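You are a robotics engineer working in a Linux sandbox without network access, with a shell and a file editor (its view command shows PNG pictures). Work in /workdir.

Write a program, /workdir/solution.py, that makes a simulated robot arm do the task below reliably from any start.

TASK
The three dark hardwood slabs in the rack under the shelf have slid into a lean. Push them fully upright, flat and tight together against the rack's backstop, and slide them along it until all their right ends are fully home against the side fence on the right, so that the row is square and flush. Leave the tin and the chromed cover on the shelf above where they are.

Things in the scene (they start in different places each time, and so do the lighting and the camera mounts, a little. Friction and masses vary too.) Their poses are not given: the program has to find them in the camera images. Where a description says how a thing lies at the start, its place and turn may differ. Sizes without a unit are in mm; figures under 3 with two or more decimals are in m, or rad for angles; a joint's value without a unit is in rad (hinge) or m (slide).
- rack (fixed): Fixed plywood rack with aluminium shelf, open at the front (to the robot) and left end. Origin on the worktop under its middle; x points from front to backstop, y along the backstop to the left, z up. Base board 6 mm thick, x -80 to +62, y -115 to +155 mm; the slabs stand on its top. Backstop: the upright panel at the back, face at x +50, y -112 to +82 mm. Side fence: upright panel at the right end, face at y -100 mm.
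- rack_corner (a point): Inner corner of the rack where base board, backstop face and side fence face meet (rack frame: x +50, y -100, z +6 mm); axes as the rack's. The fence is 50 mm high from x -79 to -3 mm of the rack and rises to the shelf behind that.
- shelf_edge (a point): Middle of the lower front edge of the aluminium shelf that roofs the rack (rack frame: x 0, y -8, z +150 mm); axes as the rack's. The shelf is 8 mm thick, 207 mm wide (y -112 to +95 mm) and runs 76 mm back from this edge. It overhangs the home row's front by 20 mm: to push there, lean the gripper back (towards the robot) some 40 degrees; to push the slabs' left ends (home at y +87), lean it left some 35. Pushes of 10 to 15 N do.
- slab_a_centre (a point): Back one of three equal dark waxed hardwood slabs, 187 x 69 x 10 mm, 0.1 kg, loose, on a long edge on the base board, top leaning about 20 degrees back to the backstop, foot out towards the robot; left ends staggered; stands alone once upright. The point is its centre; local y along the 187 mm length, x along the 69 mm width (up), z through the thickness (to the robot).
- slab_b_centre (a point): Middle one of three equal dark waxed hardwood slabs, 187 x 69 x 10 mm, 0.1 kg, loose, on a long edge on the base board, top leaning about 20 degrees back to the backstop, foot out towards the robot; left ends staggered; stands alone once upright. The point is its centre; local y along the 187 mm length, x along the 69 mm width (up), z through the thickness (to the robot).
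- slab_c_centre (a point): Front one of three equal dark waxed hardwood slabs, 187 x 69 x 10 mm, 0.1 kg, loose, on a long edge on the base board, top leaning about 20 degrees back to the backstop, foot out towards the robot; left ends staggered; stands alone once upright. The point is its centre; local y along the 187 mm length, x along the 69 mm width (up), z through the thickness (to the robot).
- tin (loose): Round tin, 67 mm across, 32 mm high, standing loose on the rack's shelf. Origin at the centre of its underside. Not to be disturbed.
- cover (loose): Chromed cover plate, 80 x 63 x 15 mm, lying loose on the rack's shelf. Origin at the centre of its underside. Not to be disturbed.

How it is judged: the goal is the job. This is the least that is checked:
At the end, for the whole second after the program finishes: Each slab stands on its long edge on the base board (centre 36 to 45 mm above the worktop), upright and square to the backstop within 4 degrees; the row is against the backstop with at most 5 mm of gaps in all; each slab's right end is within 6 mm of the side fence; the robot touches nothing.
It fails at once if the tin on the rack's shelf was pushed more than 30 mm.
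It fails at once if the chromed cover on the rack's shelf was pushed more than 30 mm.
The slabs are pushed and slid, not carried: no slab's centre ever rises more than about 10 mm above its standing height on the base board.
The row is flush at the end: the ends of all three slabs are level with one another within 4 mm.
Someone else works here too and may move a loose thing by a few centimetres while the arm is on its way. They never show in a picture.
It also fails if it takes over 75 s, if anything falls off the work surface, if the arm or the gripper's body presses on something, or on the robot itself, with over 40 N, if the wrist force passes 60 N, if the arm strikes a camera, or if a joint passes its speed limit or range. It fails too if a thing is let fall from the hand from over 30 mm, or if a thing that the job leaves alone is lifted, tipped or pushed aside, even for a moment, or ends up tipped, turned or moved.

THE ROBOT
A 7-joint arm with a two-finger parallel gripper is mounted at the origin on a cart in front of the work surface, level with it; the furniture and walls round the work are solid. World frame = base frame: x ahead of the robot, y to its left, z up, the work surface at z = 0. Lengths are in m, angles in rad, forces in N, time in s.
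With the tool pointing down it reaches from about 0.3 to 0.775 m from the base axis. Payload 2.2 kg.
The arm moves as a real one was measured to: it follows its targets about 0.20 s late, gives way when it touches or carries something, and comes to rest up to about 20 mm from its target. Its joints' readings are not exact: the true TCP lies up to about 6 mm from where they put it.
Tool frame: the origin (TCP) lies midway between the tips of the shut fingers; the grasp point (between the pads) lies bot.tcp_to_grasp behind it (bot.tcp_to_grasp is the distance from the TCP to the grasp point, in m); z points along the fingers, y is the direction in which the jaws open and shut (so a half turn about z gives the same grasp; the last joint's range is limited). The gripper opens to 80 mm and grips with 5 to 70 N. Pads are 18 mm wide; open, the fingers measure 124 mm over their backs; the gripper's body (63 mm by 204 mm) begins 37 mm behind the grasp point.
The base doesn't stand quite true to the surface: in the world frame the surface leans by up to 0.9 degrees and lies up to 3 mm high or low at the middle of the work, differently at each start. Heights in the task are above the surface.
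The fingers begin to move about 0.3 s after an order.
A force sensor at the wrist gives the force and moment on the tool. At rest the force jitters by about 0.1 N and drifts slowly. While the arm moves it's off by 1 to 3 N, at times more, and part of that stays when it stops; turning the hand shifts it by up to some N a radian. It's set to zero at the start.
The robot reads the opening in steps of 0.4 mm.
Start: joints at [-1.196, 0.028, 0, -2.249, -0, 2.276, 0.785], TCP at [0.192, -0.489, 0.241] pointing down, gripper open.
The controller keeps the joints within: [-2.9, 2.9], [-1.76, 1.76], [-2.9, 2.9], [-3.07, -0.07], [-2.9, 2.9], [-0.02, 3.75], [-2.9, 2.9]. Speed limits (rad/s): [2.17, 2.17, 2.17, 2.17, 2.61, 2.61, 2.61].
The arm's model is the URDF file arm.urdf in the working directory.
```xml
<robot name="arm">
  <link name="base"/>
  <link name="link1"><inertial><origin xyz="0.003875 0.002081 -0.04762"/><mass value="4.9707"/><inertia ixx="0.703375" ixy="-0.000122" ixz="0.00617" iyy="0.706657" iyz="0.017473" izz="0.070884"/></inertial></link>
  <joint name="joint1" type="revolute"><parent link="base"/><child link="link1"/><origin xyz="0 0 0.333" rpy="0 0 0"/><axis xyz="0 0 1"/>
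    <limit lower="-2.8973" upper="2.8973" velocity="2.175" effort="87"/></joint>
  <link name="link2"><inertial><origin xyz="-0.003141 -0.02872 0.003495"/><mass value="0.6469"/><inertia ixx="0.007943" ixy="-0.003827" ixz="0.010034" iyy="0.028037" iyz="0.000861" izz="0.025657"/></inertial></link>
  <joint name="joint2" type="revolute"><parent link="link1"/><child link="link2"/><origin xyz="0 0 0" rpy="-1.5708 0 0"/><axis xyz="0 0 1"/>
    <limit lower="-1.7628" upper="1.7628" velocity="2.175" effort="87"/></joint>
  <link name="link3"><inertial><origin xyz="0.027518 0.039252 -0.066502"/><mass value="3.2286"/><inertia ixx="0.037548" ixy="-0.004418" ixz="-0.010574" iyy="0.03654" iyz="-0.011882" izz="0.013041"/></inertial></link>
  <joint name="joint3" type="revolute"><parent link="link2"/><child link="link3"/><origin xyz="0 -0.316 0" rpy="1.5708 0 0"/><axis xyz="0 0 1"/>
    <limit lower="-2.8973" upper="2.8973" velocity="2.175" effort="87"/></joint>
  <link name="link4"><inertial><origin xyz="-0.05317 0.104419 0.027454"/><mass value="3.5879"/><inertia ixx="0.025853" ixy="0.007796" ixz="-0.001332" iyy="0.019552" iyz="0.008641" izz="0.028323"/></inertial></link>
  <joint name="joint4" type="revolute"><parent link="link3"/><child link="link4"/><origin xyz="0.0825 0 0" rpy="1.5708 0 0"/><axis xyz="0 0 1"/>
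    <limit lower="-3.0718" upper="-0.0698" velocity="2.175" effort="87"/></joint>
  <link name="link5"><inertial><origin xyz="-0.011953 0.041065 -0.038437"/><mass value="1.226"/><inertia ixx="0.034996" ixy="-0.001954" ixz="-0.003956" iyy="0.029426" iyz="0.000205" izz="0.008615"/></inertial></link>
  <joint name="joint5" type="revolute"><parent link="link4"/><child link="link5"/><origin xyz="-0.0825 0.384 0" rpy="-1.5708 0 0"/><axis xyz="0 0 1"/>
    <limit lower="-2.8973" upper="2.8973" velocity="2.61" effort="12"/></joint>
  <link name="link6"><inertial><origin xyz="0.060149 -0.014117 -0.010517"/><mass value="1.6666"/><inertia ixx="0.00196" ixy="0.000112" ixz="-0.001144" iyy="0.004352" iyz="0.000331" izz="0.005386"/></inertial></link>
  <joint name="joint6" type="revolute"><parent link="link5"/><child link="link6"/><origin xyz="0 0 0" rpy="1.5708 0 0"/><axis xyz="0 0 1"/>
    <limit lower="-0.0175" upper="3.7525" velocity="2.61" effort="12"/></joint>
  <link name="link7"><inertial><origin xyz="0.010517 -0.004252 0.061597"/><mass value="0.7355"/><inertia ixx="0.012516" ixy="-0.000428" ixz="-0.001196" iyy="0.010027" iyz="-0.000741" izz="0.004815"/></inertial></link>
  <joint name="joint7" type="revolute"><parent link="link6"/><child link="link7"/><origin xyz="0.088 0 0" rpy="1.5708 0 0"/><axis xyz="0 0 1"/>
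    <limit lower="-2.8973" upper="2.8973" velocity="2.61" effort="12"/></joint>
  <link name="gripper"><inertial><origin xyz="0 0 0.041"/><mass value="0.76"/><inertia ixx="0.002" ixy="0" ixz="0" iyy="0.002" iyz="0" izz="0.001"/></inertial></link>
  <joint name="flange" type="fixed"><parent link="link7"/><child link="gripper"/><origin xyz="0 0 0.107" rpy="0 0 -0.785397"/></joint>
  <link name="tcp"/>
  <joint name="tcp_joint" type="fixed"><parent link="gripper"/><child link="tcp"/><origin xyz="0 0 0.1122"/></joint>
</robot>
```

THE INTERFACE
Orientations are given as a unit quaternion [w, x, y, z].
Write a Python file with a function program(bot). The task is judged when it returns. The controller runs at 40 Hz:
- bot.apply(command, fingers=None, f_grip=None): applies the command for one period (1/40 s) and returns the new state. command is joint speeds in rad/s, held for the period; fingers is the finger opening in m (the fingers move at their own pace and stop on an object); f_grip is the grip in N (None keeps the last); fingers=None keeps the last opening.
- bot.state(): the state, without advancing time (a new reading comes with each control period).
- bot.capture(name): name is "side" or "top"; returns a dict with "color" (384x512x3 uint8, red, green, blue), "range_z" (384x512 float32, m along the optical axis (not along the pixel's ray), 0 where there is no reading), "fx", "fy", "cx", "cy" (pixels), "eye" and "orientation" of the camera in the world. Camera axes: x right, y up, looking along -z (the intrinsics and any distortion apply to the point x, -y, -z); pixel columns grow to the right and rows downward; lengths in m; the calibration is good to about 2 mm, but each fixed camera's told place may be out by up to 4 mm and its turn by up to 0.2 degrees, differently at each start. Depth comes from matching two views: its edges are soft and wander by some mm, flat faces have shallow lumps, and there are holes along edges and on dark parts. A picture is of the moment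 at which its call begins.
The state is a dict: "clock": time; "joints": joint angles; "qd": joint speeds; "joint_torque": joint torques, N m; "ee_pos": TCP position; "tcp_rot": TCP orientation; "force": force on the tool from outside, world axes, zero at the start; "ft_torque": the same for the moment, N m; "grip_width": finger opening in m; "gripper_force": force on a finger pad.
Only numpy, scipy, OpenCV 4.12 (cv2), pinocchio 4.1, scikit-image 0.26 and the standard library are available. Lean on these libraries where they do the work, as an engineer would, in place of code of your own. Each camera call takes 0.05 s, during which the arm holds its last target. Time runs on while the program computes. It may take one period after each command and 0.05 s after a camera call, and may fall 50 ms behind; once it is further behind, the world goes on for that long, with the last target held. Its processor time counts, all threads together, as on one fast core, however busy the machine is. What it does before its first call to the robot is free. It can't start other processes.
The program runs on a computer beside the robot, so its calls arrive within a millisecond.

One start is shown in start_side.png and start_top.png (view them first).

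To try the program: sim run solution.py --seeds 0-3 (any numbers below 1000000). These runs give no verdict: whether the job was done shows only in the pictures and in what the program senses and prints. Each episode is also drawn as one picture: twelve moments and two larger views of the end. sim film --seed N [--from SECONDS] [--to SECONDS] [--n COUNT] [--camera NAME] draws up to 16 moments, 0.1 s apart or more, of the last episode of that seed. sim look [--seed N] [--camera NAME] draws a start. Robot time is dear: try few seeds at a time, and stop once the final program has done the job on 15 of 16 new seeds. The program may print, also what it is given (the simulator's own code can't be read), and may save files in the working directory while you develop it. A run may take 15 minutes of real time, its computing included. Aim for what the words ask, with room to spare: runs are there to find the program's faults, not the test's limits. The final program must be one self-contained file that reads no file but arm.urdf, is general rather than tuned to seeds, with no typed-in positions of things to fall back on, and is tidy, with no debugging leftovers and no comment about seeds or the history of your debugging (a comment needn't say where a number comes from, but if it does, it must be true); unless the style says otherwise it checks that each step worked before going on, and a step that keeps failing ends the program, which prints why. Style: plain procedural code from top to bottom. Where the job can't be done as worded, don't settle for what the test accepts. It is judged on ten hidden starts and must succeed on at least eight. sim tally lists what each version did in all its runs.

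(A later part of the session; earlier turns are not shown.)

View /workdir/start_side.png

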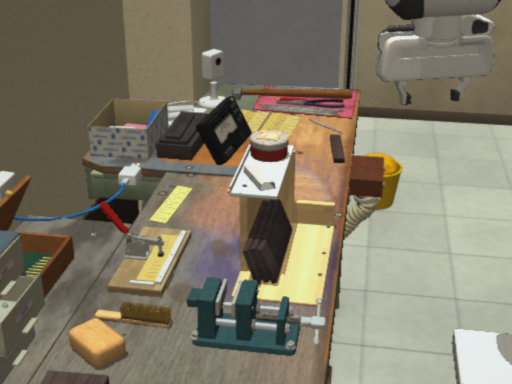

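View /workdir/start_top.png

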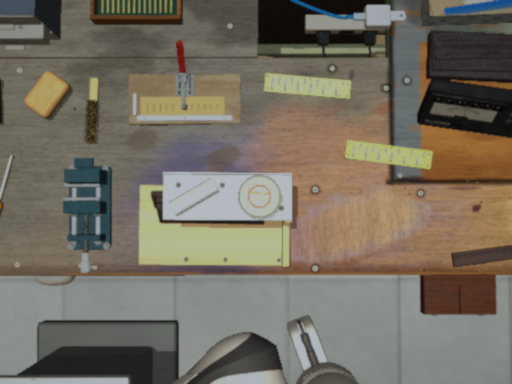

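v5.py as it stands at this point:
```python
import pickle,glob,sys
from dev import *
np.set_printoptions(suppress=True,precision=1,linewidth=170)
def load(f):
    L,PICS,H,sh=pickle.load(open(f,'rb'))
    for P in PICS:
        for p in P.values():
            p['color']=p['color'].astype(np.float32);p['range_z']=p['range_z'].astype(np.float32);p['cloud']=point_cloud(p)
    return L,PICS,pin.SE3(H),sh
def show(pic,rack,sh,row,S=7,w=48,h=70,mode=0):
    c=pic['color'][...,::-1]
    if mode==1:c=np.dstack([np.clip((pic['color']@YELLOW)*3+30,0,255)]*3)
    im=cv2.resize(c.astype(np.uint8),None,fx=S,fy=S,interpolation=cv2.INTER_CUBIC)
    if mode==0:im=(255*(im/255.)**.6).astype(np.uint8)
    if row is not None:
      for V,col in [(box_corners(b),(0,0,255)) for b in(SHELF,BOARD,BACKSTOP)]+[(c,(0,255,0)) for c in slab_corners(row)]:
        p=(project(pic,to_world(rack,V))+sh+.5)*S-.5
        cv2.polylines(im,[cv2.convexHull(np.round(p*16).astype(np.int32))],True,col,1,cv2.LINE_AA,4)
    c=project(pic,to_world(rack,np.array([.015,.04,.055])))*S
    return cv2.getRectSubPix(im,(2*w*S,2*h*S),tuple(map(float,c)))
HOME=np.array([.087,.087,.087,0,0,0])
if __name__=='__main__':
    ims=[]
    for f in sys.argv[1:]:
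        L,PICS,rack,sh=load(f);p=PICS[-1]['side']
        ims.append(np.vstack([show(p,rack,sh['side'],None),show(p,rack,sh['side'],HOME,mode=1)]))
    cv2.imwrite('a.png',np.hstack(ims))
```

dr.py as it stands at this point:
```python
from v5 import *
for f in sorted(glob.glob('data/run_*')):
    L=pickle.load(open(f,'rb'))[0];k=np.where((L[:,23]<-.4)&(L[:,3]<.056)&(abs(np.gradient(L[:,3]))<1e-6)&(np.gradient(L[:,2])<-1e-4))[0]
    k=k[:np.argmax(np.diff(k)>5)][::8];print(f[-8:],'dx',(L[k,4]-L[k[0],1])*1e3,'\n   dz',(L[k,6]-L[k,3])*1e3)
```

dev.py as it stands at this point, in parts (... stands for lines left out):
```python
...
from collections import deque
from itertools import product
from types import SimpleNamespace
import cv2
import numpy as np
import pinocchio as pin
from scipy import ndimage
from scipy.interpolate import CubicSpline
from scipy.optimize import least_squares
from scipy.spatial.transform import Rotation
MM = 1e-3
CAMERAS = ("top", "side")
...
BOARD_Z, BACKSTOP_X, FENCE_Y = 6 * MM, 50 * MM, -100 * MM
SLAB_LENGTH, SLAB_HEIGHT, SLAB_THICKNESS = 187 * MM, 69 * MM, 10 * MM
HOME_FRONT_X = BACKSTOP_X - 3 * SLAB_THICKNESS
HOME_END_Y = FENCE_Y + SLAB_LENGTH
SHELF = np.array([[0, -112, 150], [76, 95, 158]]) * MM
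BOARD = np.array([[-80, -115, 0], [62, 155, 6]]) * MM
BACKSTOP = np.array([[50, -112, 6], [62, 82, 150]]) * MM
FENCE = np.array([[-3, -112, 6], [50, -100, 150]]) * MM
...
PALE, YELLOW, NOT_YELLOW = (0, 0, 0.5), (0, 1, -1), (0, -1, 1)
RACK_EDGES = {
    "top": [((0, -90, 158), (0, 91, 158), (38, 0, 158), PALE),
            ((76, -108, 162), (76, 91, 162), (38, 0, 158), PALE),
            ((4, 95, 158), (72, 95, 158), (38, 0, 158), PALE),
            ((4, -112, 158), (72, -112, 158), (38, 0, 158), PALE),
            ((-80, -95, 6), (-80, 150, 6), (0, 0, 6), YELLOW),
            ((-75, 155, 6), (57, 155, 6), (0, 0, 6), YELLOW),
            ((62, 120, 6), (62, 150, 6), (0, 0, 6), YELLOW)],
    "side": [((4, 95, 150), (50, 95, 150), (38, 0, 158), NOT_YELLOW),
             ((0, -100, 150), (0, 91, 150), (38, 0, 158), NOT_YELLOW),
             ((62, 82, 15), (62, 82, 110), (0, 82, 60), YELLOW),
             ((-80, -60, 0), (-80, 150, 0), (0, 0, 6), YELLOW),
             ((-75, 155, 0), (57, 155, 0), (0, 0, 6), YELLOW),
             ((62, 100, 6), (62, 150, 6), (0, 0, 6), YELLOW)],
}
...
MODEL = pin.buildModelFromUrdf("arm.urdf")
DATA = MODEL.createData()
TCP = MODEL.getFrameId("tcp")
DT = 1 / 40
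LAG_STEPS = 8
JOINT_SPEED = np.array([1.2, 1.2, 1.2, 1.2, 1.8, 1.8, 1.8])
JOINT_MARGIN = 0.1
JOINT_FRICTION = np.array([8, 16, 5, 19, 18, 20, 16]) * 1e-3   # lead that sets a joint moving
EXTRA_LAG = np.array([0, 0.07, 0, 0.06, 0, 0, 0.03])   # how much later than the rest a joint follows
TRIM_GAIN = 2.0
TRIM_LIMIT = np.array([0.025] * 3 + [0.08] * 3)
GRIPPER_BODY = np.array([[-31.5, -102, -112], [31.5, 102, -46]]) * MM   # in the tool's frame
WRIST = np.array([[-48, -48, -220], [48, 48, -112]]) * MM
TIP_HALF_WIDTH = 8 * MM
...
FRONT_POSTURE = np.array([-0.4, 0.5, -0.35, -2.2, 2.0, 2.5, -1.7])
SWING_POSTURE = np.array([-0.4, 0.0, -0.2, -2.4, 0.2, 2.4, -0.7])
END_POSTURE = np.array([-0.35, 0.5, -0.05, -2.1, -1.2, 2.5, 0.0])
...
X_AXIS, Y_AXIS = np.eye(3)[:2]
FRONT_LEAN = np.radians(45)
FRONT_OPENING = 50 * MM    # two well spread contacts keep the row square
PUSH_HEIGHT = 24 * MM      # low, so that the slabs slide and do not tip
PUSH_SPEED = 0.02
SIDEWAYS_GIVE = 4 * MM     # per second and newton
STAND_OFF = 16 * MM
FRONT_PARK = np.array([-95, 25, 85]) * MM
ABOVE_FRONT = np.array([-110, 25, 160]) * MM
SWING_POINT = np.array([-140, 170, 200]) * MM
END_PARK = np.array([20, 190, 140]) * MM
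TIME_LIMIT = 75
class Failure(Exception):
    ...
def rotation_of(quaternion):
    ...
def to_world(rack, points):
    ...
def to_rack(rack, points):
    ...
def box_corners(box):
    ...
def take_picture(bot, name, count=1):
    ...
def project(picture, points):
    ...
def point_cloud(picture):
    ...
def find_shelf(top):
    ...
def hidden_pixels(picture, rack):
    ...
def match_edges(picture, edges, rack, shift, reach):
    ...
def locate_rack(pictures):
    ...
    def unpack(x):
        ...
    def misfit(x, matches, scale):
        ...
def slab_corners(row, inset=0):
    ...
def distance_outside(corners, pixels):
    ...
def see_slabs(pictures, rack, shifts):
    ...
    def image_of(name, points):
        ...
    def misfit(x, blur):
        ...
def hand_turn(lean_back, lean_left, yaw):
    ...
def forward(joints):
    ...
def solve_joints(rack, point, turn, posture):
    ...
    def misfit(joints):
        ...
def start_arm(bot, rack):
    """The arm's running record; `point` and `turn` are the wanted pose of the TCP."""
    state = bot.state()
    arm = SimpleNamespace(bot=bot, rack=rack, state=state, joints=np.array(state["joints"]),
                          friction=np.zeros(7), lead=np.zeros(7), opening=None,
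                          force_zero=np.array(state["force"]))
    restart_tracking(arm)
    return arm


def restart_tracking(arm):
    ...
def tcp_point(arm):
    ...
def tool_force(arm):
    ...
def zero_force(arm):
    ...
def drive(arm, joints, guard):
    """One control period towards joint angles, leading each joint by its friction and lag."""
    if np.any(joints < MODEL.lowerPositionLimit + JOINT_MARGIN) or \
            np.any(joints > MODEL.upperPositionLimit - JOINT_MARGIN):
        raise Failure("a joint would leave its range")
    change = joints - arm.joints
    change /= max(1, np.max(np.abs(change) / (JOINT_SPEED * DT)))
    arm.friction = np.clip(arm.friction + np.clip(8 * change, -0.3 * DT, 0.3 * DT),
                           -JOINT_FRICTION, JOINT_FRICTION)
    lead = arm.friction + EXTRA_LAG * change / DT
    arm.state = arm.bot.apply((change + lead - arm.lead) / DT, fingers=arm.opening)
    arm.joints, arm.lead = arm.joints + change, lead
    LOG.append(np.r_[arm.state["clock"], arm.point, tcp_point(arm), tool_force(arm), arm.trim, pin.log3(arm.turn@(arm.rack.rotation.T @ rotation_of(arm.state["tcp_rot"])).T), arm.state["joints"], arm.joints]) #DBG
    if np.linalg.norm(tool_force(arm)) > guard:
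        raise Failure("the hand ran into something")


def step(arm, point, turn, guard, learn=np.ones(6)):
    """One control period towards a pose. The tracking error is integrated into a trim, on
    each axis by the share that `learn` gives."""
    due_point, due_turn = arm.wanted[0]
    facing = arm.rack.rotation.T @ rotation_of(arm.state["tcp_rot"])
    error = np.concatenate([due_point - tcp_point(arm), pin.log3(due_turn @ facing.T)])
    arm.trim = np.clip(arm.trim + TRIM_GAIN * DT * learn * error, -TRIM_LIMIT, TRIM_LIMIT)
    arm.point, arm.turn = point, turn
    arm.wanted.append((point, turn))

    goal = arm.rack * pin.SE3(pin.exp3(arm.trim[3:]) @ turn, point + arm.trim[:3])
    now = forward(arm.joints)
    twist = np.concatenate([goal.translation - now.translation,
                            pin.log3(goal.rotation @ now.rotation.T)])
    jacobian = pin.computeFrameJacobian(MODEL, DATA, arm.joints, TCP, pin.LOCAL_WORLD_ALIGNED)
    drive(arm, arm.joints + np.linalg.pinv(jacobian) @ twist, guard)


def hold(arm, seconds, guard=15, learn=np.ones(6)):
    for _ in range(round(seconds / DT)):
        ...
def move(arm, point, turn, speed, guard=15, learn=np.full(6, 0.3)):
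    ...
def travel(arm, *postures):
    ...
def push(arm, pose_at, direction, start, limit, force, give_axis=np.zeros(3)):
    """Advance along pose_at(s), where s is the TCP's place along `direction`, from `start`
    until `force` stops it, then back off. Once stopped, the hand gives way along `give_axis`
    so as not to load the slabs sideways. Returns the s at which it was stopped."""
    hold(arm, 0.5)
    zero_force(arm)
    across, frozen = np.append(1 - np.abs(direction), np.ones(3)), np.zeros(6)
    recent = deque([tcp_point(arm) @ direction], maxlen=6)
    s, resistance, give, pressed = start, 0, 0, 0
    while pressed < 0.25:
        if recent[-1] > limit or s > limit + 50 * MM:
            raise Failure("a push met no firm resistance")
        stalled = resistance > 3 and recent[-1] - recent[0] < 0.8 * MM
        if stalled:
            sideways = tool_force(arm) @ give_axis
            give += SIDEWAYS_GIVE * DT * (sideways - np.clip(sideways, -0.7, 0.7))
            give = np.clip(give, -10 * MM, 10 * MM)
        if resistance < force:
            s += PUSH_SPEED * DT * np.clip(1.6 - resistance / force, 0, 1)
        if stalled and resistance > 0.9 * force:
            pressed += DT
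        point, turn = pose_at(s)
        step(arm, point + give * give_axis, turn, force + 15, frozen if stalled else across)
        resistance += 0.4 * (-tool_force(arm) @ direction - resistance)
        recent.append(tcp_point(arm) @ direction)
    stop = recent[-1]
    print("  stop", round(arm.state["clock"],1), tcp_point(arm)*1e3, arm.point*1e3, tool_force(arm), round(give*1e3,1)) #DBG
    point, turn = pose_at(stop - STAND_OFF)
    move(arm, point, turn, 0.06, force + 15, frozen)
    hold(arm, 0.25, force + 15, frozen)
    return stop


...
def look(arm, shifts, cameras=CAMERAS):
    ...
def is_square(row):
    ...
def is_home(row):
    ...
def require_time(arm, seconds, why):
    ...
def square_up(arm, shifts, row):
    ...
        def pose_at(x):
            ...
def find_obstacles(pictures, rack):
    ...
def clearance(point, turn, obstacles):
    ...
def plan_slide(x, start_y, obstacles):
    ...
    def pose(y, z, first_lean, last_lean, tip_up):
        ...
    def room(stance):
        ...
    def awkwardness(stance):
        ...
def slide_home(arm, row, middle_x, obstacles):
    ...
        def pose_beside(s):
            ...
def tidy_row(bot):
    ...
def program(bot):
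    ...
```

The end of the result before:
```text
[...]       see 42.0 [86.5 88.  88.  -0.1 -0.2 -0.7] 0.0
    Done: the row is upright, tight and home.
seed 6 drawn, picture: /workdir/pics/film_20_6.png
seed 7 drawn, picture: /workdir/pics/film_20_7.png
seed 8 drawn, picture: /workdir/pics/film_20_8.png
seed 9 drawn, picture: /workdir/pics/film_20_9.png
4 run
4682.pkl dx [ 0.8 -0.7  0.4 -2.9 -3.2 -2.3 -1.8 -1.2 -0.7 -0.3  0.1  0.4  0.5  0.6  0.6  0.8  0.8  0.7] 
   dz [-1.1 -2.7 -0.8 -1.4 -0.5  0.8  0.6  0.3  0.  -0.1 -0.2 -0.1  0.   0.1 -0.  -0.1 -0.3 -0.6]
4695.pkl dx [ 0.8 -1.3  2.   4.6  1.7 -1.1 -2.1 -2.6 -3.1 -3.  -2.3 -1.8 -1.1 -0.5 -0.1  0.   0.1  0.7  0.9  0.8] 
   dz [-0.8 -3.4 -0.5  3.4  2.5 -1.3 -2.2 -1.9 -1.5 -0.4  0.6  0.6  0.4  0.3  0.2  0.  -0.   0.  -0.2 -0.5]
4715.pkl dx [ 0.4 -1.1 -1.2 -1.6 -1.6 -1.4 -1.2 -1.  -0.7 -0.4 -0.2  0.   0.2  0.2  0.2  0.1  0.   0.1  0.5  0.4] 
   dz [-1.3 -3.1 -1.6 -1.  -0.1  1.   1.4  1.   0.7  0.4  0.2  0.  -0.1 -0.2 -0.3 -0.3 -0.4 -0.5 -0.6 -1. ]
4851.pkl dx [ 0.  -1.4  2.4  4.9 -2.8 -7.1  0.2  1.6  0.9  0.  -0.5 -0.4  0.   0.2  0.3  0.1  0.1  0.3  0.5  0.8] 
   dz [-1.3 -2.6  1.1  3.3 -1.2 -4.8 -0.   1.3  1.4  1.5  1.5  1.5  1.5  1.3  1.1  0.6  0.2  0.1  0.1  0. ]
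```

```bash
cd /workdir; python - <<'E'
from v5 import *
L=pickle.load(open('data/run_4851.pkl','rb'))[0]
k=(L[:,0]>17.3)&(L[:,0]<20.6);q0=L[k][12,26:33]
for r in L[k][::4]:print('%.2f'%r[0],r[1:4]*1e3,r[4:7]*1e3,'des',(r[26:33]-q0)*1e3,'act',(r[19:26]-q0)*1e3)
ims=[]
for f in('4682','4695'):
    L,P,rack,sh=load('data/run_%s.pkl'%f);print(sh)
    ims.append(np.hstack([show(P[i][n],rack,sh[n],HOME if i else np.array([0,0,0,0,0,0]),S=4,w=80,h=100) for i,n in((0,'top'),(0,'side'),(-1,'side'))]))
cv2.imwrite('a.png',np.vstack(ims))
E
```

View /workdir/a.png

```text
17.32 [ 34.8 151.4  78.5] [ 36.5 155.2  89.6] des [ -6.1 -53.4  11.8 -19.5  29.  -20.5 -39.7] act [ -8.1 -72.8  18.9 -24.1  46.9 -17.9 -60.7]
17.42 [ 34.8 151.4  70.9] [ 35.8 156.4  83. ] des [ -4.2 -36.2   8.  -13.7  19.5 -13.8 -26.6] act [ -7.  -59.7  18.8 -21.7  38.8 -13.7 -48.9]
17.52 [ 34.8 151.4  63. ] [ 35.1 157.   75.2] des [ -2.1 -18.1   4.   -7.    9.6  -6.8 -13.2] act [ -7.  -43.1  18.4 -17.5  29.3  -8.4 -35.9]
17.62 [ 34.8 151.4  55.2] [ 34.6 157.   66.9] des [0. 0. 0. 0. 0. 0. 0.] act [ -7.1 -24.8  16.8 -11.6  19.3  -1.9 -22.5]
17.72 [ 34.8 151.4  47.7] [ 34.4 156.4  58.6] des [ 2.  17.3 -3.8  7.1 -9.   6.2 12.3] act [-7.  -5.9 14.2 -4.7  9.2  5.3 -9.4]
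17.82 [ 34.8 151.4  41.1] [ 34.3 155.8  50.8] des [  3.9  32.8  -7.2  13.7 -16.9  11.7  23.3] act [-6.8 12.5 11.2  2.8 -0.6 12.3  2.9]
17.92 [ 34.8 151.4  35.6] [ 34.5 155.2  43.9] des [  5.6  45.8 -10.   19.5 -23.4  16.   32.4] act [-5.8 29.4  7.9 10.4 -9.4 18.4 14.2]
18.02 [ 34.8 151.4  31.4] [ 34.8 154.8  38. ] des [  6.8  55.6 -12.2  24.  -28.3  19.1  39.3] act [ -4.2  44.1   4.8  17.6 -16.9  23.4  24.1]
18.12 [ 34.8 151.4  28.9] [ 35.3 154.6  33.4] des [  7.7  61.7 -13.7  26.8 -31.4  20.9  43.6] act [ -2.5  55.9   2.2  23.9 -22.9  27.   32. ]
18.22 [ 34.8 151.4  28. ] [ 35.9 154.4  30.4] des [  8.   63.8 -14.3  27.8 -32.5  21.3  45.3] act [ -1.   64.2   0.2  29.  -27.2  29.4  37.7]
18.32 [ 34.8 151.4  28. ] [ 36.6 154.1  29.1] des [  8.1  63.9 -15.1  27.6 -33.2  20.5  46.3] act [  0.   68.6  -1.1  32.5 -29.6  30.3  40.7]
18.42 [ 34.8 151.4  28. ] [ 36.9 153.5  29. ] des [  8.3  64.1 -15.9  27.3 -33.9  19.9  47.4] act [  0.6  69.6  -2.4  33.7 -30.6  30.3  41.8]
18.52 [ 34.8 151.4  28. ] [ 36.5 152.4  28.9] des [  8.4  64.3 -16.5  26.9 -34.4  19.4  48.4] act [  0.6  70.   -4.2  33.7 -31.3  30.3  42. ]
18.62 [ 34.8 151.4  28. ] [ 35.8 151.3  28.2] des [  8.7  64.4 -16.8  26.5 -34.6  18.9  49.3] act [  0.7  71.4  -6.1  33.7 -31.8  30.3  42. ]
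18.72 [ 34.8 151.4  28. ] [ 34.8 150.4  26.7] des [  9.1  64.  -16.9  26.  -34.8  18.5  50.2] act [  0.6  74.   -7.6  33.7 -32.2  30.3  42.1]
18.82 [ 34.8 149.4  28. ] [ 33.9 149.8  25.4] des [  6.9  63.8 -18.5  26.5 -36.2  20.4  48.8] act [  0.6  76.4  -8.8  33.7 -32.6  30.3  42.6]
18.92 [ 34.8 147.4  28. ] [ 33.4 147.4  25.4] des [  4.6  63.3 -20.1  27.1 -37.5  22.7  47.1] act [  0.7  76.8 -12.5  34.  -33.1  30.3  42.6]
19.02 [ 34.8 145.4  28. ] [ 34.1 143.7  26.7] des [  1.9  62.9 -21.5  27.8 -38.9  25.7  44.7] act [  0.6  76.8 -17.9  37.  -35.8  30.6  42.6]
19.12 [ 34.8 143.4  28. ] [ 37.2 140.9  29.1] des [ -1.3  62.8 -22.7  27.9 -39.8  29.4  41.5] act [  0.4  76.8 -21.4  43.4 -39.1  32.1  42.6]
19.22 [ 34.8 141.4  28. ] [ 39.7 138.8  31.1] des [ -5.   62.8 -23.8  26.9 -40.4  33.4  37.7] act [ -0.7  76.8 -23.2  49.  -40.8  33.7  42.4]
19.32 [ 34.8 139.4  28. ] [ 39.7 136.9  31.3] des [ -8.9  63.  -24.9  25.5 -40.9  37.4  33.7] act [ -3.   76.8 -24.3  49.6 -41.5  34.9  39.8]
19.42 [ 34.8 137.4  28. ] [ 37.3 135.   30.1] des [-12.7  63.3 -26.   24.4 -41.6  41.7  30.1] act [ -6.2  76.8 -25.   46.1 -41.6  35.3  34.6]
19.52 [ 34.8 135.4  28. ] [ 32.  133.7  26.8] des [-16.2  63.8 -27.2  24.7 -42.4  46.   27.1] act [-10.1  76.8 -25.9  36.4 -41.9  38.1  30.3]
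19.62 [ 34.8 133.4  28. ] [ 27.5 132.4  23.6] des [-19.2  64.3 -28.4  27.1 -43.2  49.8  24.5] act [-14.   77.5 -27.1  27.9 -43.6  43.1  28.4]
19.72 [ 34.8 131.4  28. ] [ 27.7 130.7  23.2] des [-21.9  64.8 -29.4  30.9 -43.7  52.8  21.8] act [-17.5  78.3 -28.8  28.2 -45.6  50.5  28. ]
19.82 [ 34.8 129.4  28. ] [ 31.7 128.3  25.6] des [-24.3  65.3 -30.5  34.1 -44.1  54.7  18.8] act [-20.8  78.3 -30.   35.8 -46.4  56.6  26.1]
19.92 [ 34.8 127.4  28. ] [ 35.  126.2  28. ] des [-26.6  66.  -31.7  36.1 -44.6  56.2  15.9] act [-23.4  78.2 -30.5  42.8 -46.4  59.1  22.5]
20.02 [ 34.8 125.4  28. ] [ 36.4 124.4  29.1] des [-28.9  66.9 -33.1  37.2 -45.3  57.7  13.2] act [-25.5  78.2 -31.3  46.3 -46.4  60.5  19.4]
20.12 [ 34.8 123.4  28. ] [ 36.4 123.   29.3] des [-31.2  67.9 -34.5  38.  -46.2  59.2  10.8] act [-27.4  78.2 -32.2  46.8 -46.5  62.2  16.8]
20.22 [ 34.8 121.4  28. ] [ 36.1 121.6  29.3] des [-33.4  69.  -36.   39.  -47.1  60.6   8.5] act [-29.3  78.2 -33.3  46.8 -46.9  64.   14.5]
20.32 [ 34.8 119.4  28. ] [ 35.7 119.9  29.4] des [-35.6  70.2 -37.5  40.2 -48.   62.    6.3] act [-31.3  78.3 -34.6  46.8 -47.6  65.4  12.3]
20.42 [ 34.8 117.4  28. ] [ 35.3 117.9  29.4] des [-37.7  71.6 -39.   41.6 -49.   63.5   4.2] act [-33.5  78.3 -36.1  46.8 -48.5  66.9  10. ]
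20.52 [ 34.8 115.4  28. ] [ 34.8 115.9  29.5] des [-39.9  73.1 -40.5  43.3 -49.9  65.1   2. ] act [-35.8  78.2 -37.5  46.8 -49.5  68.5   7.7]
{'top': array([-0.4,  0. ]), 'side': array([ 0.3, -0.5])}
Traceback (most recent call last):
  File "<stdin>", line 8, in <module>
  File "/workdir/v5.py", line 16, in show
    for V,col in [(box_corners(b),(0,0,255)) for b in(SHELF,BOARD,BACKSTOP)]+[(c,(0,255,0)) for c in slab_corners(row)]:
                                                                                                     ~~~~~~~~~~~~^^^^^
  File "/workdir/dev.py", line 228, in slab_corners
    leaning = upright @ pin.rpy.rpyToMatrix(0, lean, 0).T
                        ~~~~~~~~~~~~~~~~~~~^^^^^^^^^^^^
Boost.Python.ArgumentError: Python argument types in
    None.rpyToMatrix(int, numpy.int64, int)
did not match C++ signature:
    rpyToMatrix(Eigen::MatrixBase<Eigen::Matrix<double, 3, 1, 0, 3, 1> > rpy)
    rpyToMatrix(double roll, double pitch, double yaw)
```

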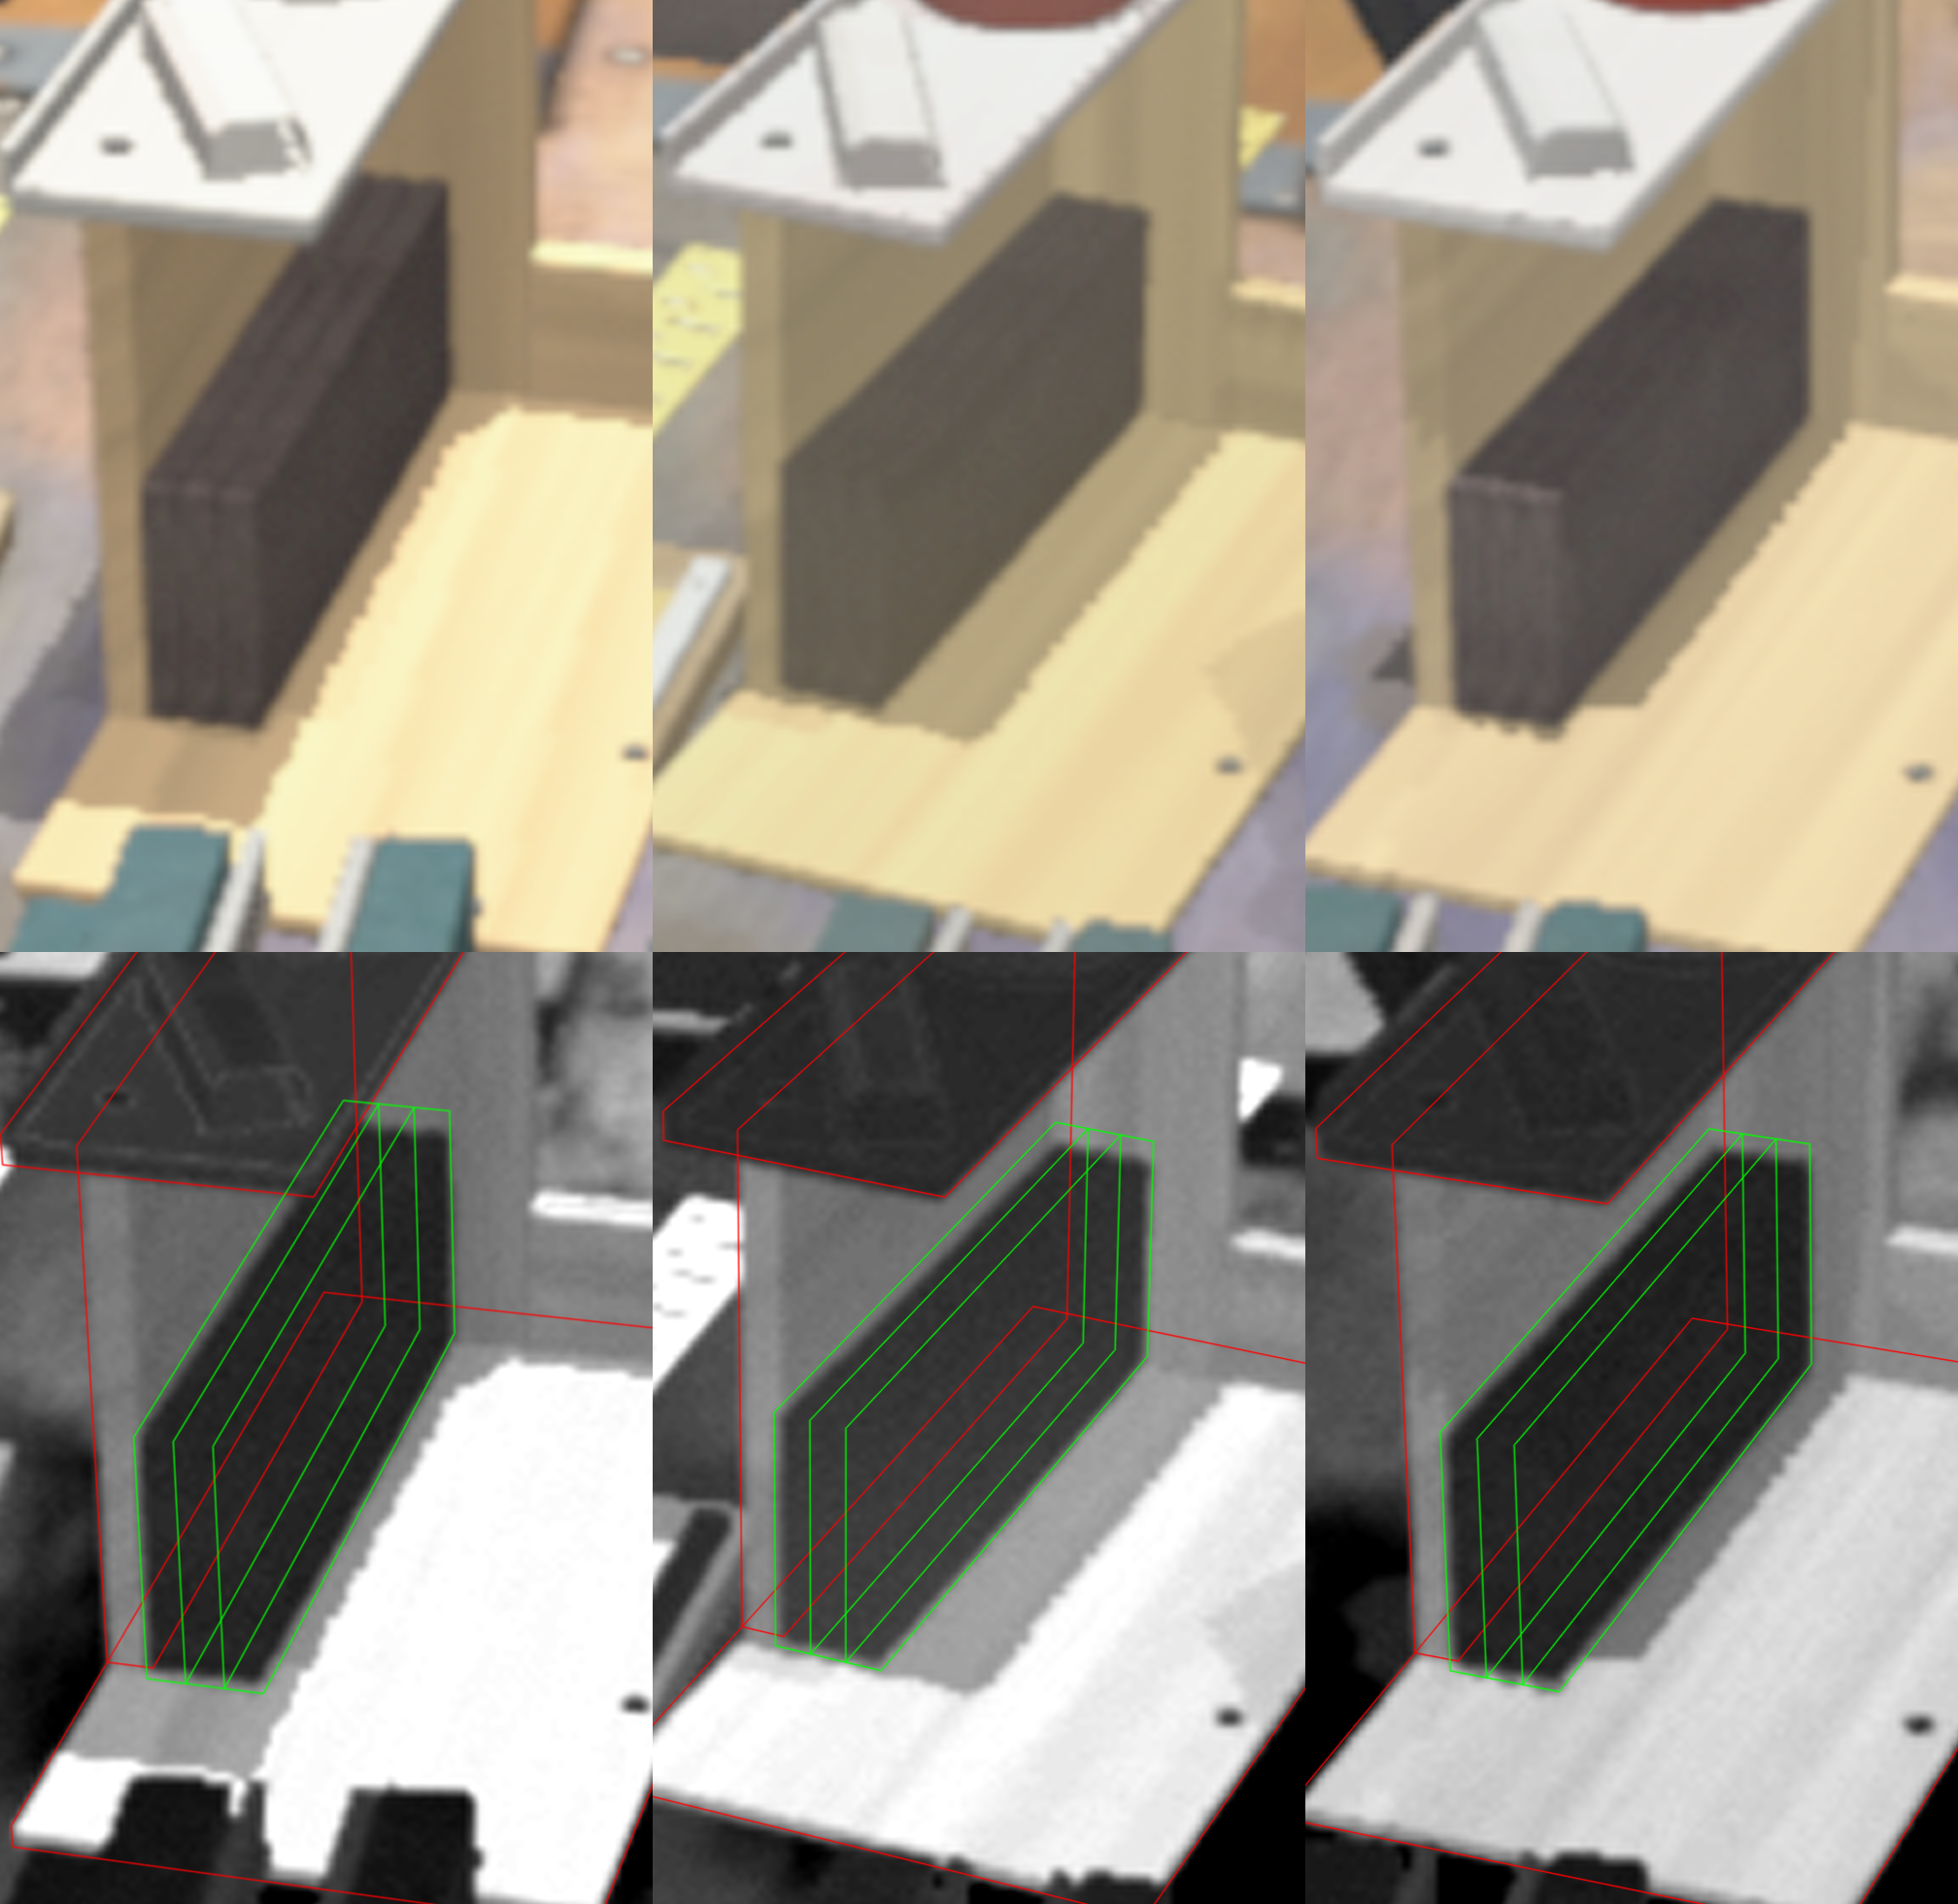

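```bash
cd /workdir; python - <<'E'
from v5 import *
ims=[]
for f in('4682','4695'):
    L,P,rack,sh=load('data/run_%s.pkl'%f);print(sh)
    ims.append(np.hstack([show(P[i][n],rack,sh[n],HOME,S=4,w=80,h=100) for i,n in((0,'top'),(0,'side'),(-1,'side'))]))
cv2.imwrite('a.png',np.vstack(ims))
s=open('dev.py').read()
s=s.replace("[8, 16, 5, 19, 18, 20, 16]","[7, 15, 4, 12, 16, 18, 15]")
s=s.replace('''    arm.friction = np.clip(arm.friction + np.clip(8 * change, -0.3 * DT, 0.3 * DT),
                           -JOINT_FRICTION, JOINT_FRICTION)
''','''    flip = 6 * change if arm.heading is None else JOINT_FRICTION * arm.heading - arm.friction
    arm.friction = np.clip(arm.friction + np.clip(flip, -0.3 * DT, 0.3 * DT),
                           -JOINT_FRICTION, JOINT_FRICTION)
''')
s=s.replace("lead=np.zeros(7), opening=None,","lead=np.zeros(7), heading=None, opening=None,")
s=s.replace('''    """The arm's running record; `point` and `turn` are the wanted pose of the TCP."""''','''    """The arm's running record. `point` and `turn` are the wanted pose of the TCP; `heading`,
    when set, is the sense in which each joint is about to turn."""''')
a=s.index("    goal = arm.rack * pin.SE3(pin.exp3(arm.trim");b=s.index('def hold(')
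s=s[:a]+'''    goal = arm.rack * pin.SE3(pin.exp3(arm.trim[3:]) @ turn, point + arm.trim[:3])
    drive(arm, arm.joints + joint_change(arm, forward(arm.joints), goal), guard)


'''+s[b:]
s=s.replace('''def step(arm''','''def joint_change(arm, start, goal):
    """Least change of the joints that takes the TCP from one world pose to another nearby."""
    twist = np.concatenate([goal.translation - start.translation,
                            pin.log3(goal.rotation @ start.rotation.T)])
    jacobian = pin.computeFrameJacobian(MODEL, DATA, arm.joints, TCP, pin.LOCAL_WORLD_ALIGNED)
    return np.linalg.pinv(jacobian) @ twist


def step(arm''')
s=s.replace('''    hold(arm, 0.5)
    zero_force(arm)
''','''    # Taking up the joints' friction beforehand keeps the hand from swerving as it sets off.
    here, ahead = (arm.rack * pin.SE3(*pose_at(s)[::-1]) for s in (start, start + 10 * MM))
    arm.heading = np.tanh(joint_change(arm, here, ahead) / 0.002)
    hold(arm, 0.7)
    zero_force(arm)
''')
s=s.replace("    stop = recent[-1]\n","    stop, arm.heading = recent[-1], None\n")
open('dev.py','w').write(s)
E
mv data/run_* old/; sim run dev.py --seeds 7; sim run dev.py --seeds 9-10;python dr.py
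```

View /workdir/a.png

```text
{'top': array([-0.4,  0. ]), 'side': array([ 0.3, -0.5])}
{'top': array([-0.7, -0.1]), 'side': array([ 0.1, -0.7])}
seed 7: ran (46.37 s, 0.97 s of it while the program computed)
  peaks (forces smoothed over 0.04 s; joint_speed as a share of its limit): {'wrist_N': 14.45, 'joint_speed': 0.64}
  printed:
      rack [ 469.5 -325.8    1.1] [ 0.4 -0.2 -6.9]
      see 3.8 [131.2 120.4 120.9  20.1   0.6  -0.5] 0.016
      stop 9.7 [16.4 27.2 23. ] [39.9 27.4 24. ] [-12.5   1.2   4.6] 0.0
      see 12.1 [131.3 121.6 120.7  -0.7   0.5  -0.4] 0.012
      see 16.2 [130.7 121.2 120.1   0.3   7.1  -5. ] 0.0
      stance 155 [52. 14. 37.  0.] 12.5 1484
      stop 23.5 [37.3 92.4 52.2] [36.2 71.5 52. ] [-1.1  9.7  0.3] -0.9
      stop 27.7 [24.9 92.9 52.6] [25.1 78.2 52. ] [-2.2  6.   1.4] -2.0
      stop 31.7 [47.4 92.8 51.9] [47.1 78.4 52. ] [0.  5.6 0.2] 0.0
      felt [84.4 84.9 84.8]
      see 37.6 [86.5 86.7 86.9 -0.  -0.5 -0.6] 0.02
      stop 42.4 [16.6 24.8 23.8] [38.7 25.  24. ] [-13.    0.9   5.6] 0.0
      see 44.8 [86.4 86.7 86.9 -0.1 -0.5 -0.6] 0.006
    Done: the row is upright, tight and home.
seed 7 drawn, picture: /workdir/pics/film_21_7.png
1 run
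seed 9: ran (46.18 s, 0.97 s of it while the program computed)
  peaks (forces smoothed over 0.04 s; joint_speed as a share of its limit): {'wrist_N': 14.3, 'joint_speed': 0.64}
  printed:
      rack [ 485.2 -378.    -1.8] [-0.2  0.5 -6.8]
      see 3.9 [124.3 127.1 123.   20.2   0.1  -0.7] 0.001
      stop 9.6 [14.1 29.7 22.7] [37.2 29.5 24. ] [-12.3   1.6   4.7] 0.0
      see 12.0 [124.4 128.5 123.3   0.2  -0.5  -0.4] 0.0
      see 16.0 [124.3 127.9 122.8   0.3  -1.7   0.4] 0.0
      stance 152 [28. 37. 37.  0.] 12.3 839
      stop 23.4 [35.1 88.  27.3] [27.3 69.5 28. ] [-3.3 10.8  4.5] -7.4
      stop 27.5 [22.6 88.3 26.1] [21.4 74.8 28. ] [-3.2  6.4  1.2] -3.3
      stop 31.4 [44.8 88.2 28. ] [42.2 76.6 28. ] [-3.   6.4  2.2] -2.5
      felt [80.  80.3 80.2]
      see 37.5 [87.  87.9 88.  -0.2  0.8 -1.3] 0.0
      stop 42.1 [13.6 24.8 23.8] [34.8 25.  24. ] [-12.9   2.4   5.8] 0.0
      see 44.5 [87.  87.9 88.  -0.5  0.8 -1.2] 0.0
    Done: the row is upright, tight and home.
seed 10: ran (71.03 s, 1.97 s of it while the program computed)
  peaks (forces smoothed over 0.04 s; joint_speed as a share of its limit): {'wrist_N': 14.69, 'joint_speed': 0.64}
  printed:
      rack [ 519.3 -401.5   -0. ] [ 0.2  0.6 -8.3]
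      see 3.7 [111.7 133.  128.6  21.8   0.2  -0.6] 0.01
      stop 9.6 [17.3 35.  22.9] [38.3 35.1 24. ] [-12.4   2.5   4.3] 0.0
      see 12.1 [111.3 132.8 123.5   0.5   0.1  -0.8] 0.018
      see 16.1 [111.4 132.9 124.2   0.3  -6.8   4.1] 0.0
      stance 157 [28. 37. 37. 15.] 12.3 1061
      stop 23.8 [38.5 89.9 27.3] [32.2 69.5 28. ] [-3.1 10.3  3.2] -5.8
      stop 27.9 [25.8 90.2 26.8] [24.9 76.5 28. ] [-2.8  6.1  0.6] -3.1
      stop 31.8 [48.3 90.2 27.7] [46.2 78.5 28. ] [-2.2  6.2  1.5] -1.8
      felt [81.9 82.2 82.2]
      see 37.8 [74.3 72.3 78.3  0.3 -0.9 -1.3] 0.025
      see 42.0 [87. 87. 87.  0.  0.  0.] 0.0
      stance 119 [28. 37. 37. 15.] 12.3 1061
      stop 48.0 [38.6 89.7 27.2] [30.6 69.2 28. ] [-3.6  9.6  4.3] -7.3
      stop 52.2 [25.8 90.2 26.7] [24.9 75.8 28. ] [-2.6  6.5  1. ] -3.1
      stop 56.0 [48.3 90.2 27.7] [46.  78.7 28. ] [-2.3  6.   2.1] -2.0
      felt [81.7 82.2 82.2]
      see 62.0 [75.7 78.5 78.5  2.6 -3.2 -1.3] 0.036
      stop 66.9 [17.1 24.5 23.7] [37.4 25.  24. ] [-12.3   2.9   5. ] 0.0
      see 69.3 [74.3 74.5 78.7  3.3 -5.2 -1.1] 0.033
    Stopped: the row is not tight against the backstop, and there is no time for another try.
seed 9 drawn, picture: /workdir/pics/film_23_9.png
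seed 10 drawn, picture: /workdir/pics/film_23_10.png
2 run
4695.pkl dx [-0.9 -0.8 -0.9 -0.6 -0.3 -0.1 -0.1 -0.   0.   0.1  0.2  0.2  0.2  0.2  0.2  0.2  0.3  0.3  0.3  0.3  0.2  0.2] 
   dz [ 0.3  0.3  0.2  0.1  0.  -0.  -0.2 -0.4 -0.4 -0.5 -0.4 -0.2 -0.   0.  -0.   0.  -0.   0.2  0.2  0.2  0.2  0.2]
4851.pkl dx [ 0.1  0.  -0.1 -0.2 -0.2 -0.2 -0.1 -0.1 -0.1 -0.1  0.   0.1  0.1  0.  -0.  -0.1 -0.1 -0.2 -0.1 -0.   0.1] 
   dz [ 1.5  0.7  0.5  0.6  0.4  0.1 -0.  -0.1  0.  -0.   0.   0.   0.   0.1  0.1  0.1  0.1  0.1 -0.  -0.1 -0.2]
5192.pkl dx [-0.7 -0.4  0.3  0.5  0.3  0.1 -0.1 -0.  -0.1 -0.1 -0.1 -0.2 -0.2 -0.1 -0.1 -0.1 -0.1 -0.1 -0.2 -0.   0.   0.2  0.4] 
   dz [ 1.3  0.8  0.6  0.5  0.2  0.1 -0.  -0.1 -0.1 -0.1 -0.1 -0.1 -0.1 -0.1 -0.1 -0.1 -0.1 -0.1 -0.1 -0.3 -0.3 -0.5 -0.6]
```

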